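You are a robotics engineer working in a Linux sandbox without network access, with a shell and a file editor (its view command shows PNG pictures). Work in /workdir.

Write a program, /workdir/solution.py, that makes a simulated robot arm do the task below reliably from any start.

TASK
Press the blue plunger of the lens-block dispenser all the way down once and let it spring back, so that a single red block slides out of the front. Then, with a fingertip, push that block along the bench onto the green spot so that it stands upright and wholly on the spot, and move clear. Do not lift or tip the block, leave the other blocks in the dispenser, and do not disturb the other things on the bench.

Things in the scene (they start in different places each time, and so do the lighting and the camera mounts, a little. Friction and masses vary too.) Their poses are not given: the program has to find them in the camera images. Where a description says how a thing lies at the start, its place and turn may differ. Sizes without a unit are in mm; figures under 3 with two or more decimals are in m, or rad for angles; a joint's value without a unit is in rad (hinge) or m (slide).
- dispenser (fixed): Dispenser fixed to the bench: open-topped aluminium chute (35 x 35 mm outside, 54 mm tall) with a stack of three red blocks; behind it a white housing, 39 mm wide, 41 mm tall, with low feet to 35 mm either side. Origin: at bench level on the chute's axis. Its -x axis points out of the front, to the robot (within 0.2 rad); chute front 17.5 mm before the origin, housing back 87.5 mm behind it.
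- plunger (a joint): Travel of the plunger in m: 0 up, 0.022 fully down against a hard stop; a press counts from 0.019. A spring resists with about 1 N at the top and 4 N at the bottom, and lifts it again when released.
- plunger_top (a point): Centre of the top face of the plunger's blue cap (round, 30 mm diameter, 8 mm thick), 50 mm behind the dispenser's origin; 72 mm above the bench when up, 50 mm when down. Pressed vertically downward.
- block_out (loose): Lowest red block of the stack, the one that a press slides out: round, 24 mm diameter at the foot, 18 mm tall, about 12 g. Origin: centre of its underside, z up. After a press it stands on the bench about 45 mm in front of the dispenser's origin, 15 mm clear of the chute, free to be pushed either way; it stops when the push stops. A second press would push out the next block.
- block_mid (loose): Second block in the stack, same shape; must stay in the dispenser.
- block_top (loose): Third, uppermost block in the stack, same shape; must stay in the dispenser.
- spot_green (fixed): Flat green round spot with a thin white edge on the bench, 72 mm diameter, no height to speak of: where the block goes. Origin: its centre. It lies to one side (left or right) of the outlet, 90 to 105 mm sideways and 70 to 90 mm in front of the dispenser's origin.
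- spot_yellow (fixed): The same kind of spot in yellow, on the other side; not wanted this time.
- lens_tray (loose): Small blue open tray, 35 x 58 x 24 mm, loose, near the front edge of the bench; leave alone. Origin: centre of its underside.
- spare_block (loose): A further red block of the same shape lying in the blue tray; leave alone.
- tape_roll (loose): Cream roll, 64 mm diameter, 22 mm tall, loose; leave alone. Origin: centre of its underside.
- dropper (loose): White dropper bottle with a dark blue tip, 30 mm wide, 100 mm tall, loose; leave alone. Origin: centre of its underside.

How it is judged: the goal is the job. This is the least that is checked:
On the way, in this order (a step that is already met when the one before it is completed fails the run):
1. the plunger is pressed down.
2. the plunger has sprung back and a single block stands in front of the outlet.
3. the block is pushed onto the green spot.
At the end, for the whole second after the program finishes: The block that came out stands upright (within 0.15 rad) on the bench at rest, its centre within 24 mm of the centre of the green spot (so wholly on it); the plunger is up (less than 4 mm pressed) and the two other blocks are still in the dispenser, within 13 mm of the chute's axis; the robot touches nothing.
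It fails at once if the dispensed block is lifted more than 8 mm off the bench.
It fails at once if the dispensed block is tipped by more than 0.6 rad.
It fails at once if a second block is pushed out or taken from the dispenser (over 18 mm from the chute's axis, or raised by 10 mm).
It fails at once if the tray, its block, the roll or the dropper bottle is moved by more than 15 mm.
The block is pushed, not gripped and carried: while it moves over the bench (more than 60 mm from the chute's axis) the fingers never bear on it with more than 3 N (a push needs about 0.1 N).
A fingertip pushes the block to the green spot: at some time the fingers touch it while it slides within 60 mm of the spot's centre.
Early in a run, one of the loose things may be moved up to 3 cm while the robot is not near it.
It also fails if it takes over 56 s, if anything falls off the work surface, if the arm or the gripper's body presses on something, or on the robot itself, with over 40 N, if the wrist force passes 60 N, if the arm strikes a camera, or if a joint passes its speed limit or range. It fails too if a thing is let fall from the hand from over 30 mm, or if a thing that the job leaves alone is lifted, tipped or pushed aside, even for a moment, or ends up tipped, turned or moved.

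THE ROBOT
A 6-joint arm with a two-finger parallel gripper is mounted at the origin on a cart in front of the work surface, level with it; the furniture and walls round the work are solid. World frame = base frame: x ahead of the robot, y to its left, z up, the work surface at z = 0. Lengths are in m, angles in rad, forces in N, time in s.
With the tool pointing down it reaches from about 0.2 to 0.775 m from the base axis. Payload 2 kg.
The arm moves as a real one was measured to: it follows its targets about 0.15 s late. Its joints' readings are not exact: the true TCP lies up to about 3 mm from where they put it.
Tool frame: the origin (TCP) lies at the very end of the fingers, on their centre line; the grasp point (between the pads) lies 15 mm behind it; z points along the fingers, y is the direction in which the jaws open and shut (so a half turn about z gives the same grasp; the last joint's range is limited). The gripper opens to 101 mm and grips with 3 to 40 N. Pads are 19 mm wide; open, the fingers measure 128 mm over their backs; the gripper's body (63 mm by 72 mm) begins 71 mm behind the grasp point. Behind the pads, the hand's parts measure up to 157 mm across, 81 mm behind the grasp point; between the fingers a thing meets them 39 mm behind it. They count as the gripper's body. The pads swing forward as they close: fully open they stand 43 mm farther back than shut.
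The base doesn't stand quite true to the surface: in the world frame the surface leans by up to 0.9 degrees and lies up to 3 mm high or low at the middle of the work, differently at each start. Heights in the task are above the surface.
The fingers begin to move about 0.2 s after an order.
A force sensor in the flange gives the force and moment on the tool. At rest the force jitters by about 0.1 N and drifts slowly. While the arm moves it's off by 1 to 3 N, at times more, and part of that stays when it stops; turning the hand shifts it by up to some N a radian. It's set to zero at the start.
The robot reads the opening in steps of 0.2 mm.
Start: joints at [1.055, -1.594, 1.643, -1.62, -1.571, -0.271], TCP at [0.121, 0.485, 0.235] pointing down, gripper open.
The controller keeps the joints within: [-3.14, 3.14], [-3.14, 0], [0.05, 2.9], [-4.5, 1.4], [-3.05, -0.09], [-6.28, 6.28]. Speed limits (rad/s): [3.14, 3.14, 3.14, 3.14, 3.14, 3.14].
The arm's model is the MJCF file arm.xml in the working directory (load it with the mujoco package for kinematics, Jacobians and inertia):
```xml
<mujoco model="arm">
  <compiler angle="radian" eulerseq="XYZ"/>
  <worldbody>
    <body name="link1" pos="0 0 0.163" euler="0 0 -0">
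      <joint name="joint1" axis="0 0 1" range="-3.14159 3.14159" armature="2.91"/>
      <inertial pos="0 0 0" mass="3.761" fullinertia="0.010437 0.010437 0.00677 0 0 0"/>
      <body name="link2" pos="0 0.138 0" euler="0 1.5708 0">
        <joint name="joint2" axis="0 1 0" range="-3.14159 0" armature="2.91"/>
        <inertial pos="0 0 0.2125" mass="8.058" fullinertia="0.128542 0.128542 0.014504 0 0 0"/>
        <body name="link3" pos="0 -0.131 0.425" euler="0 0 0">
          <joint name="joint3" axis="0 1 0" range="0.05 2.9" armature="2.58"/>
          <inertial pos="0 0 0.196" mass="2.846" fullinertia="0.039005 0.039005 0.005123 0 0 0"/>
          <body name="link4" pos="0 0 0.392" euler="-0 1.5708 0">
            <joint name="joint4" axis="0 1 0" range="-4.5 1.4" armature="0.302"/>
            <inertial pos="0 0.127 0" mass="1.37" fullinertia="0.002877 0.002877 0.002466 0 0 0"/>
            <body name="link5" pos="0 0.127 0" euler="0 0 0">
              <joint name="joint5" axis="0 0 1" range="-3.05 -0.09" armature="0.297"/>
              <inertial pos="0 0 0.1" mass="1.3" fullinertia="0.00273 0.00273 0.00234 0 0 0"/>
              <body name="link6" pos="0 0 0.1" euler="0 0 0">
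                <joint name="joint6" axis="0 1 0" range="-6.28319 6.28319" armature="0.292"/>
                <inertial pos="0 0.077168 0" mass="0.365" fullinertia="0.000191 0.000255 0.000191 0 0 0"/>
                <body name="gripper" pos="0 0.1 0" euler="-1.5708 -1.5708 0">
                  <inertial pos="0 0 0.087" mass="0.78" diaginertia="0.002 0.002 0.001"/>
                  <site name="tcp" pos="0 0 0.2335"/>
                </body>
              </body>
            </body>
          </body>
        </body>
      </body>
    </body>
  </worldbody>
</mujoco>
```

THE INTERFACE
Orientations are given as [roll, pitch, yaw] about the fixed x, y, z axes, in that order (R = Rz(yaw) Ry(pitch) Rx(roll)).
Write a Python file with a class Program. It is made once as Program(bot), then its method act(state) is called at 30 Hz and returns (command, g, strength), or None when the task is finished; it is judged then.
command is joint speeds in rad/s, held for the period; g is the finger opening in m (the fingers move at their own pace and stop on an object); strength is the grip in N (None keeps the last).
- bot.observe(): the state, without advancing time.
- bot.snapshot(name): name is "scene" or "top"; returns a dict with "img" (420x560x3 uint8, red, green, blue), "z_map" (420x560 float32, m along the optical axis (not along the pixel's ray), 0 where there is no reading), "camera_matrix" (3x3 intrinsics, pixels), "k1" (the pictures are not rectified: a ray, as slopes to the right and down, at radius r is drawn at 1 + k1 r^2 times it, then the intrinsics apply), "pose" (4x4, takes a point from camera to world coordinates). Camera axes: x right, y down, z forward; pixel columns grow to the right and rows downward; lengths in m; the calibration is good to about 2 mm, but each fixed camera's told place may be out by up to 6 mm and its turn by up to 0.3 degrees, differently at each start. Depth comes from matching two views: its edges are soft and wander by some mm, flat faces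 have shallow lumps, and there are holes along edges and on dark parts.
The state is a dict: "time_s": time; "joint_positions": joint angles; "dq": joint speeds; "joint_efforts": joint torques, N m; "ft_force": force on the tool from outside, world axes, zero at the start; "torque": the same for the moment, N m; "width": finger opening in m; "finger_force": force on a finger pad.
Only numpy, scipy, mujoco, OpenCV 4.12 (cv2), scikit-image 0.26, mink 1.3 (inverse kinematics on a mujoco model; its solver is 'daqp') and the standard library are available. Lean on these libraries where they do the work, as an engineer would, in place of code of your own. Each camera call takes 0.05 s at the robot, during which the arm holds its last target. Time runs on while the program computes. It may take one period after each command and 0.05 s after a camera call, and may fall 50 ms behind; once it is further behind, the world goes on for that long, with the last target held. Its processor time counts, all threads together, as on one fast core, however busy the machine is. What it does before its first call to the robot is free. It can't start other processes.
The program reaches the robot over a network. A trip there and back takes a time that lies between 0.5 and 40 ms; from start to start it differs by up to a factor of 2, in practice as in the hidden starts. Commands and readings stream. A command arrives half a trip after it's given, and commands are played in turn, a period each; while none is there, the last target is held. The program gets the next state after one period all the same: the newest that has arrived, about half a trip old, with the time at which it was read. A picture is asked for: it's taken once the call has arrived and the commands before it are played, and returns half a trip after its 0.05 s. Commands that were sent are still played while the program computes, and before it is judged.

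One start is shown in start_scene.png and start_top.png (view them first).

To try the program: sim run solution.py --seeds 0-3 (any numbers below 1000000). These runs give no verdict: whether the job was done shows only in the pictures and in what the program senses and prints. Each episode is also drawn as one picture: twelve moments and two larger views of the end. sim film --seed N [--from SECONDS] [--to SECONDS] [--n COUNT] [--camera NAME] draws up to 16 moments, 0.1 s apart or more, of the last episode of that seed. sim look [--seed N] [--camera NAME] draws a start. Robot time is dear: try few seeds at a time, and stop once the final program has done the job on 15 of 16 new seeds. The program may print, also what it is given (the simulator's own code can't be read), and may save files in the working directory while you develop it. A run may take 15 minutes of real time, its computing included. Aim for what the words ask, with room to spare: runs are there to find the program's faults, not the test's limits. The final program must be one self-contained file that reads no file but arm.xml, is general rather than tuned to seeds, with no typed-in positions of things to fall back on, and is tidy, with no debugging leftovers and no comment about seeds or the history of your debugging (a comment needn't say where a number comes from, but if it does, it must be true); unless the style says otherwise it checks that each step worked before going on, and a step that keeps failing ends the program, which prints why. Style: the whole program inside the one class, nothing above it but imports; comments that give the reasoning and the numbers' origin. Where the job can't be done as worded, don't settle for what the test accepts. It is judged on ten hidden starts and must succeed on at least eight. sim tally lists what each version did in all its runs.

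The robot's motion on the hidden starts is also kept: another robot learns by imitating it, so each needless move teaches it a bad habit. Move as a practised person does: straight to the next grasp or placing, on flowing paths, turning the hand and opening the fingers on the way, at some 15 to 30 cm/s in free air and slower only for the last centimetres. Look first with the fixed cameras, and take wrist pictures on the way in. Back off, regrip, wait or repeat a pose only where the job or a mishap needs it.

View /workdir/start_scene.png

View /workdir/start_top.png

```bash
cd /workdir; ls -la; cat arm.xml; sim --help; sim run --help; sim look --help; sim film --help; nproc
```

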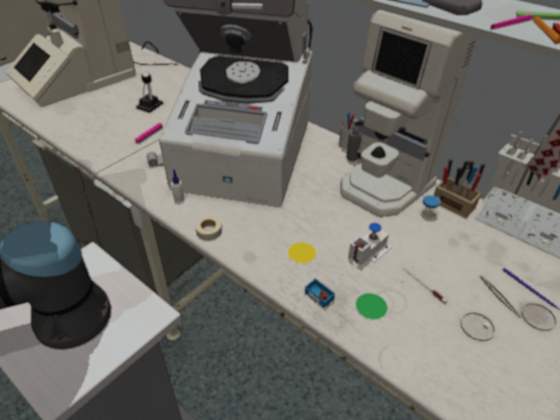

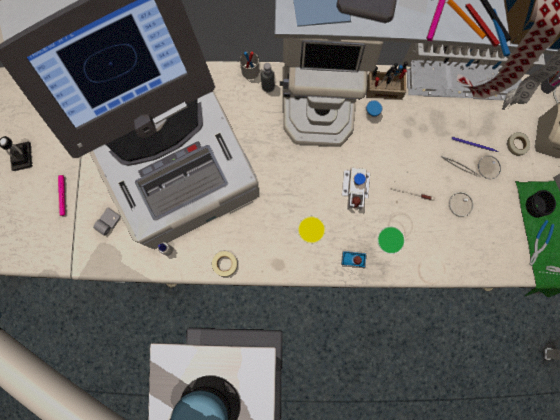

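```text
total 708
drwxr-xr-x  3 agent agent   4096 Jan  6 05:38 .
drwxr-xr-x 23 root  root    4096 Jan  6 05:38 ..
-rw-r--r--  1 agent agent   1909 Jan  1  1970 arm.xml
drwxr-xr-x  2 agent agent   4096 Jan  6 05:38 pics
-rw-r--r--  1 agent agent 295920 Jan  1  1970 start_scene.png
-rw-r--r--  1 agent agent 408266 Jan  1  1970 start_top.png
<mujoco model="arm">
  <compiler angle="radian" eulerseq="XYZ"/>
  <worldbody>
    <body name="link1" pos="0 0 0.163" euler="0 0 -0">
      <joint name="joint1" axis="0 0 1" range="-3.14159 3.14159" armature="2.91"/>
      <inertial pos="0 0 0" mass="3.761" fullinertia="0.010437 0.010437 0.00677 0 0 0"/>
      <body name="link2" pos="0 0.138 0" euler="0 1.5708 0">
        <joint name="joint2" axis="0 1 0" range="-3.14159 0" armature="2.91"/>
        <inertial pos="0 0 0.2125" mass="8.058" fullinertia="0.128542 0.128542 0.014504 0 0 0"/>
        <body name="link3" pos="0 -0.131 0.425" euler="0 0 0">
          <joint name="joint3" axis="0 1 0" range="0.05 2.9" armature="2.58"/>
          <inertial pos="0 0 0.196" mass="2.846" fullinertia="0.039005 0.039005 0.005123 0 0 0"/>
          <body name="link4" pos="0 0 0.392" euler="-0 1.5708 0">
            <joint name="joint4" axis="0 1 0" range="-4.5 1.4" armature="0.302"/>
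            <inertial pos="0 0.127 0" mass="1.37" fullinertia="0.002877 0.002877 0.002466 0 0 0"/>
            <body name="link5" pos="0 0.127 0" euler="0 0 0">
              <joint name="joint5" axis="0 0 1" range="-3.05 -0.09" armature="0.297"/>
              <inertial pos="0 0 0.1" mass="1.3" fullinertia="0.00273 0.00273 0.00234 0 0 0"/>
              <body name="link6" pos="0 0 0.1" euler="0 0 0">
                <joint name="joint6" axis="0 1 0" range="-6.28319 6.28319" armature="0.292"/>
                <inertial pos="0 0.077168 0" mass="0.365" fullinertia="0.000191 0.000255 0.000191 0 0 0"/>
                <body name="gripper" pos="0 0.1 0" euler="-1.5708 -1.5708 0">
                  <inertial pos="0 0 0.087" mass="0.78" diaginertia="0.002 0.002 0.001"/>
                  <site name="tcp" pos="0 0 0.2335"/>
                </body>
              </body>
            </body>
          </body>
        </body>
      </body>
    </body>
  </worldbody>
</mujoco>usage: sim [-h] {run,look,film,tally} ...

positional arguments:
  {run,look,film,tally}

options:
  -h, --help            show this help message and exit
usage: sim run [-h] [--seeds SEEDS] [--film] program

positional arguments:
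  program

options:
  -h, --help     show this help message and exit
  --seeds SEEDS
  --film
usage: sim look [-h] [--seed SEED] [--camera CAMERA]

options:
  -h, --help       show this help message and exit
  --seed SEED
  --camera CAMERA
usage: sim film [-h] [--seed SEED] [--from START] [--to STOP] [--n N]
                [--camera CAMERA]

options:
  -h, --help       show this help message and exit
  --seed SEED
  --from START
  --to STOP
  --n N
  --camera CAMERA
4
```

```bash
cd /workdir; mkdir -p dev; cat > dev/cap.py <<'E'
import numpy as np, pickle, time, glob
class Program:
    def __init__(s, bot):
        d={n:bot.snapshot(n) for n in ("scene","top")}
        d['top2']=bot.snapshot('top')
        d['state']=bot.observe()
        n=len(glob.glob('/workdir/dev/cap_*.pkl'))
        pickle.dump(d,open(f'/workdir/dev/cap_{n}.pkl','wb'))
        print(n,d['state'])
        for k in ('scene','top'): print(k,d[k]['camera_matrix'],d[k]['k1'],d[k]['pose'])
    def act(s,st): return None
E
sim run dev/cap.py --seeds 0-3; ls dev pics; sim look --seed 1; sim look --seed 1 --camera xx
```

```text
seed 0: ran (1.45 s)
  peaks (forces smoothed over 0.04 s; joint_speed as a share of its limit): {'wrist_N': 0.01, 'joint_speed': 0.0}
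  printed:
    3 {'time_s': 0.15, 'joint_positions': array([ 1.054692, -1.5939  ,  1.6434  , -1.6203  , -1.5708  , -0.271296]), 'dq': array([-0.00044428,  0.00057227, -0.00047567, -0.00132574,  0.00189035,
            0.00147838]), 'joint_efforts': array([ 9.42601351e-03, -2.16901831e+01, -2.25131349e+01, -2.35768146e+00,
            5.95364377e-03,  6.31601732e-02]), 'ft_force': array([-0.01620447,  0.09070191, -0.07528244]), 'torque': array([ 0.00348004,  0.00294779, -0.0012118 ]), 'finger_force': 0.0, 'width': 0.100796}
    scene [[466.22578035   0.         277.59580261]
     [  0.         466.22578035 207.1178589 ]
     [  0.           0.           1.        ]] 0.012948950381977851 [[ 0.62748898 -0.54291101  0.55812652 -0.158506  ]
     [-0.77796497 -0.40763896  0.47812235 -0.70641108]
     [-0.03206377 -0.73421939 -0.67815471  0.82116075]
     [ 0.          0.          0.          1.        ]]
    top [[538.93800594   0.         278.0151729 ]
     [  0.         538.93800594 210.90955223]
     [  0.           0.           1.        ]] -0.2176760984597973 [[ 0.00261378 -0.98728453  0.15894159  0.2753116 ]
     [-0.99997781 -0.00160646  0.00646588 -0.15765206]
     [-0.00612833 -0.15895496 -0.98726682  1.37318217]
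     [ 0.          0.          0.          1.        ]]
seed 1: ran (1.45 s)
  peaks (forces smoothed over 0.04 s; joint_speed as a share of its limit): {'wrist_N': 0.02, 'joint_speed': 0.0}
  printed:
    2 {'time_s': 0.15, 'joint_positions': array([ 1.054692, -1.5939  ,  1.6434  , -1.6203  , -1.5708  , -0.271296]), 'dq': array([-1.73664214e-04,  8.17836794e-04,  2.28482791e-04, -1.21045251e-05,
            1.25694049e-03, -8.29810109e-04]), 'joint_efforts': array([ -0.32223386, -21.0895702 , -22.56428455,  -2.39295614,
             0.02379411,  -0.0546167 ]), 'ft_force': array([ 0.08054876,  0.00291385, -0.00211766]), 'torque': array([ 5.04988560e-04, -8.72331776e-06,  3.49570195e-03]), 'finger_force': 0.0, 'width': 0.100796}
    scene [[466.22578035   0.         277.59580261]
     [  0.         466.22578035 207.1178589 ]
     [  0.           0.           1.        ]] 0.012948950381977851 [[ 0.63648523 -0.53151548  0.55890773 -0.13224552]
     [-0.77121363 -0.42845309  0.47080514 -0.68047143]
     [-0.01077448 -0.73069778 -0.68261605  0.83336736]
     [ 0.          0.          0.          1.        ]]
    top [[538.93800594   0.         278.0151729 ]
     [  0.         538.93800594 210.90955223]
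     [  0.           0.           1.        ]] -0.2176760984597973 [[-0.01908809 -0.99227684  0.12256553  0.29170936]
     [-0.99980442  0.01830955 -0.00747534 -0.15575579]
     [ 0.00517348 -0.12268425 -0.99243227  1.36809808]
     [ 0.          0.          0.          1.        ]]
seed 2: ran (1.45 s)
  peaks (forces smoothed over 0.04 s; joint_speed as a share of its limit): {'wrist_N': 0.05, 'joint_speed': 0.0}
  printed:
    1 {'time_s': 0.15, 'joint_positions': array([ 1.054704, -1.5939  ,  1.6434  , -1.6203  , -1.5708  , -0.271296]), 'dq': array([-0.00099182, -0.0005561 , -0.00113057, -0.00222084,  0.00124343,
           -0.00037575]), 'joint_efforts': array([ 6.88983967e-02, -2.18242293e+01, -2.24988056e+01, -2.35996432e+00,
           -3.66112237e-02, -1.82017496e-02]), 'ft_force': array([-0.05836235,  0.01847176,  0.00661404]), 'torque': array([-0.00230534,  0.00178583, -0.00147921]), 'finger_force': 0.0, 'width': 0.100796}
    scene [[466.22578035   0.         277.59580261]
     [  0.         466.22578035 207.1178589 ]
     [  0.           0.           1.        ]] 0.012948950381977851 [[ 0.64017283 -0.5220328   0.56361379 -0.16557069]
     [-0.76821635 -0.43048725  0.47384002 -0.70844769]
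     [-0.00473148 -0.73631684 -0.67662037  0.82350662]
     [ 0.          0.          0.          1.        ]]
    top [[538.93800594   0.         278.0151729 ]
     [  0.         538.93800594 210.90955223]
     [  0.           0.           1.        ]] -0.2176760984597973 [[-0.02909592 -0.98707188  0.15761514  0.25732369]
     [-0.99941803  0.03153613  0.01300283 -0.17891228]
     [-0.0178053  -0.15714509 -0.98741501  1.39350039]
     [ 0.          0.          0.          1.        ]]
seed 3: ran (1.45 s)
  peaks (forces smoothed over 0.04 s; joint_speed as a share of its limit): {'wrist_N': 0.02, 'joint_speed': 0.0}
  printed:
    0 {'time_s': 0.15, 'joint_positions': array([ 1.054692, -1.5939  ,  1.6434  , -1.6203  , -1.5708  , -0.271296]), 'dq': array([ 1.54773365e-03, -1.29253389e-03,  1.42136425e-03, -1.84813125e-03,
            2.90228462e-06, -1.28682215e-04]), 'joint_efforts': array([ 4.31866393e-01, -2.18181951e+01, -2.24746200e+01, -2.40167954e+00,
            5.30337872e-02,  1.10969020e-02]), 'ft_force': array([ 0.03325186, -0.06104658, -0.10307396]), 'torque': array([-0.00252999, -0.00194089, -0.00245845]), 'finger_force': 0.0, 'width': 0.100796}
    scene [[466.22578035   0.         277.59580261]
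     [  0.         466.22578035 207.1178589 ]
     [  0.           0.           1.        ]] 0.012948950381977851 [[ 0.66754331 -0.48330256  0.56639612 -0.16616336]
     [-0.7440715  -0.46087151  0.483689   -0.69173801]
     [ 0.0272677  -0.74432257 -0.66726336  0.8215919 ]
     [ 0.          0.          0.          1.        ]]
    top [[538.93800594   0.         278.0151729 ]
     [  0.         538.93800594 210.90955223]
     [  0.           0.           1.        ]] -0.2176760984597973 [[-0.0122927  -0.98754663  0.15684561  0.2556012 ]
     [-0.99988438  0.01354422  0.00691295 -0.17081888]
     [-0.00895121 -0.15674249 -0.98759894  1.38417974]
     [ 0.          0.          0.          1.        ]]
4 run
dev:
cap.py
cap_0.pkl
cap_1.pkl
cap_2.pkl
cap_3.pkl

pics:
picture: /workdir/pics/look_1.png
refused: cameras: scene, top
```

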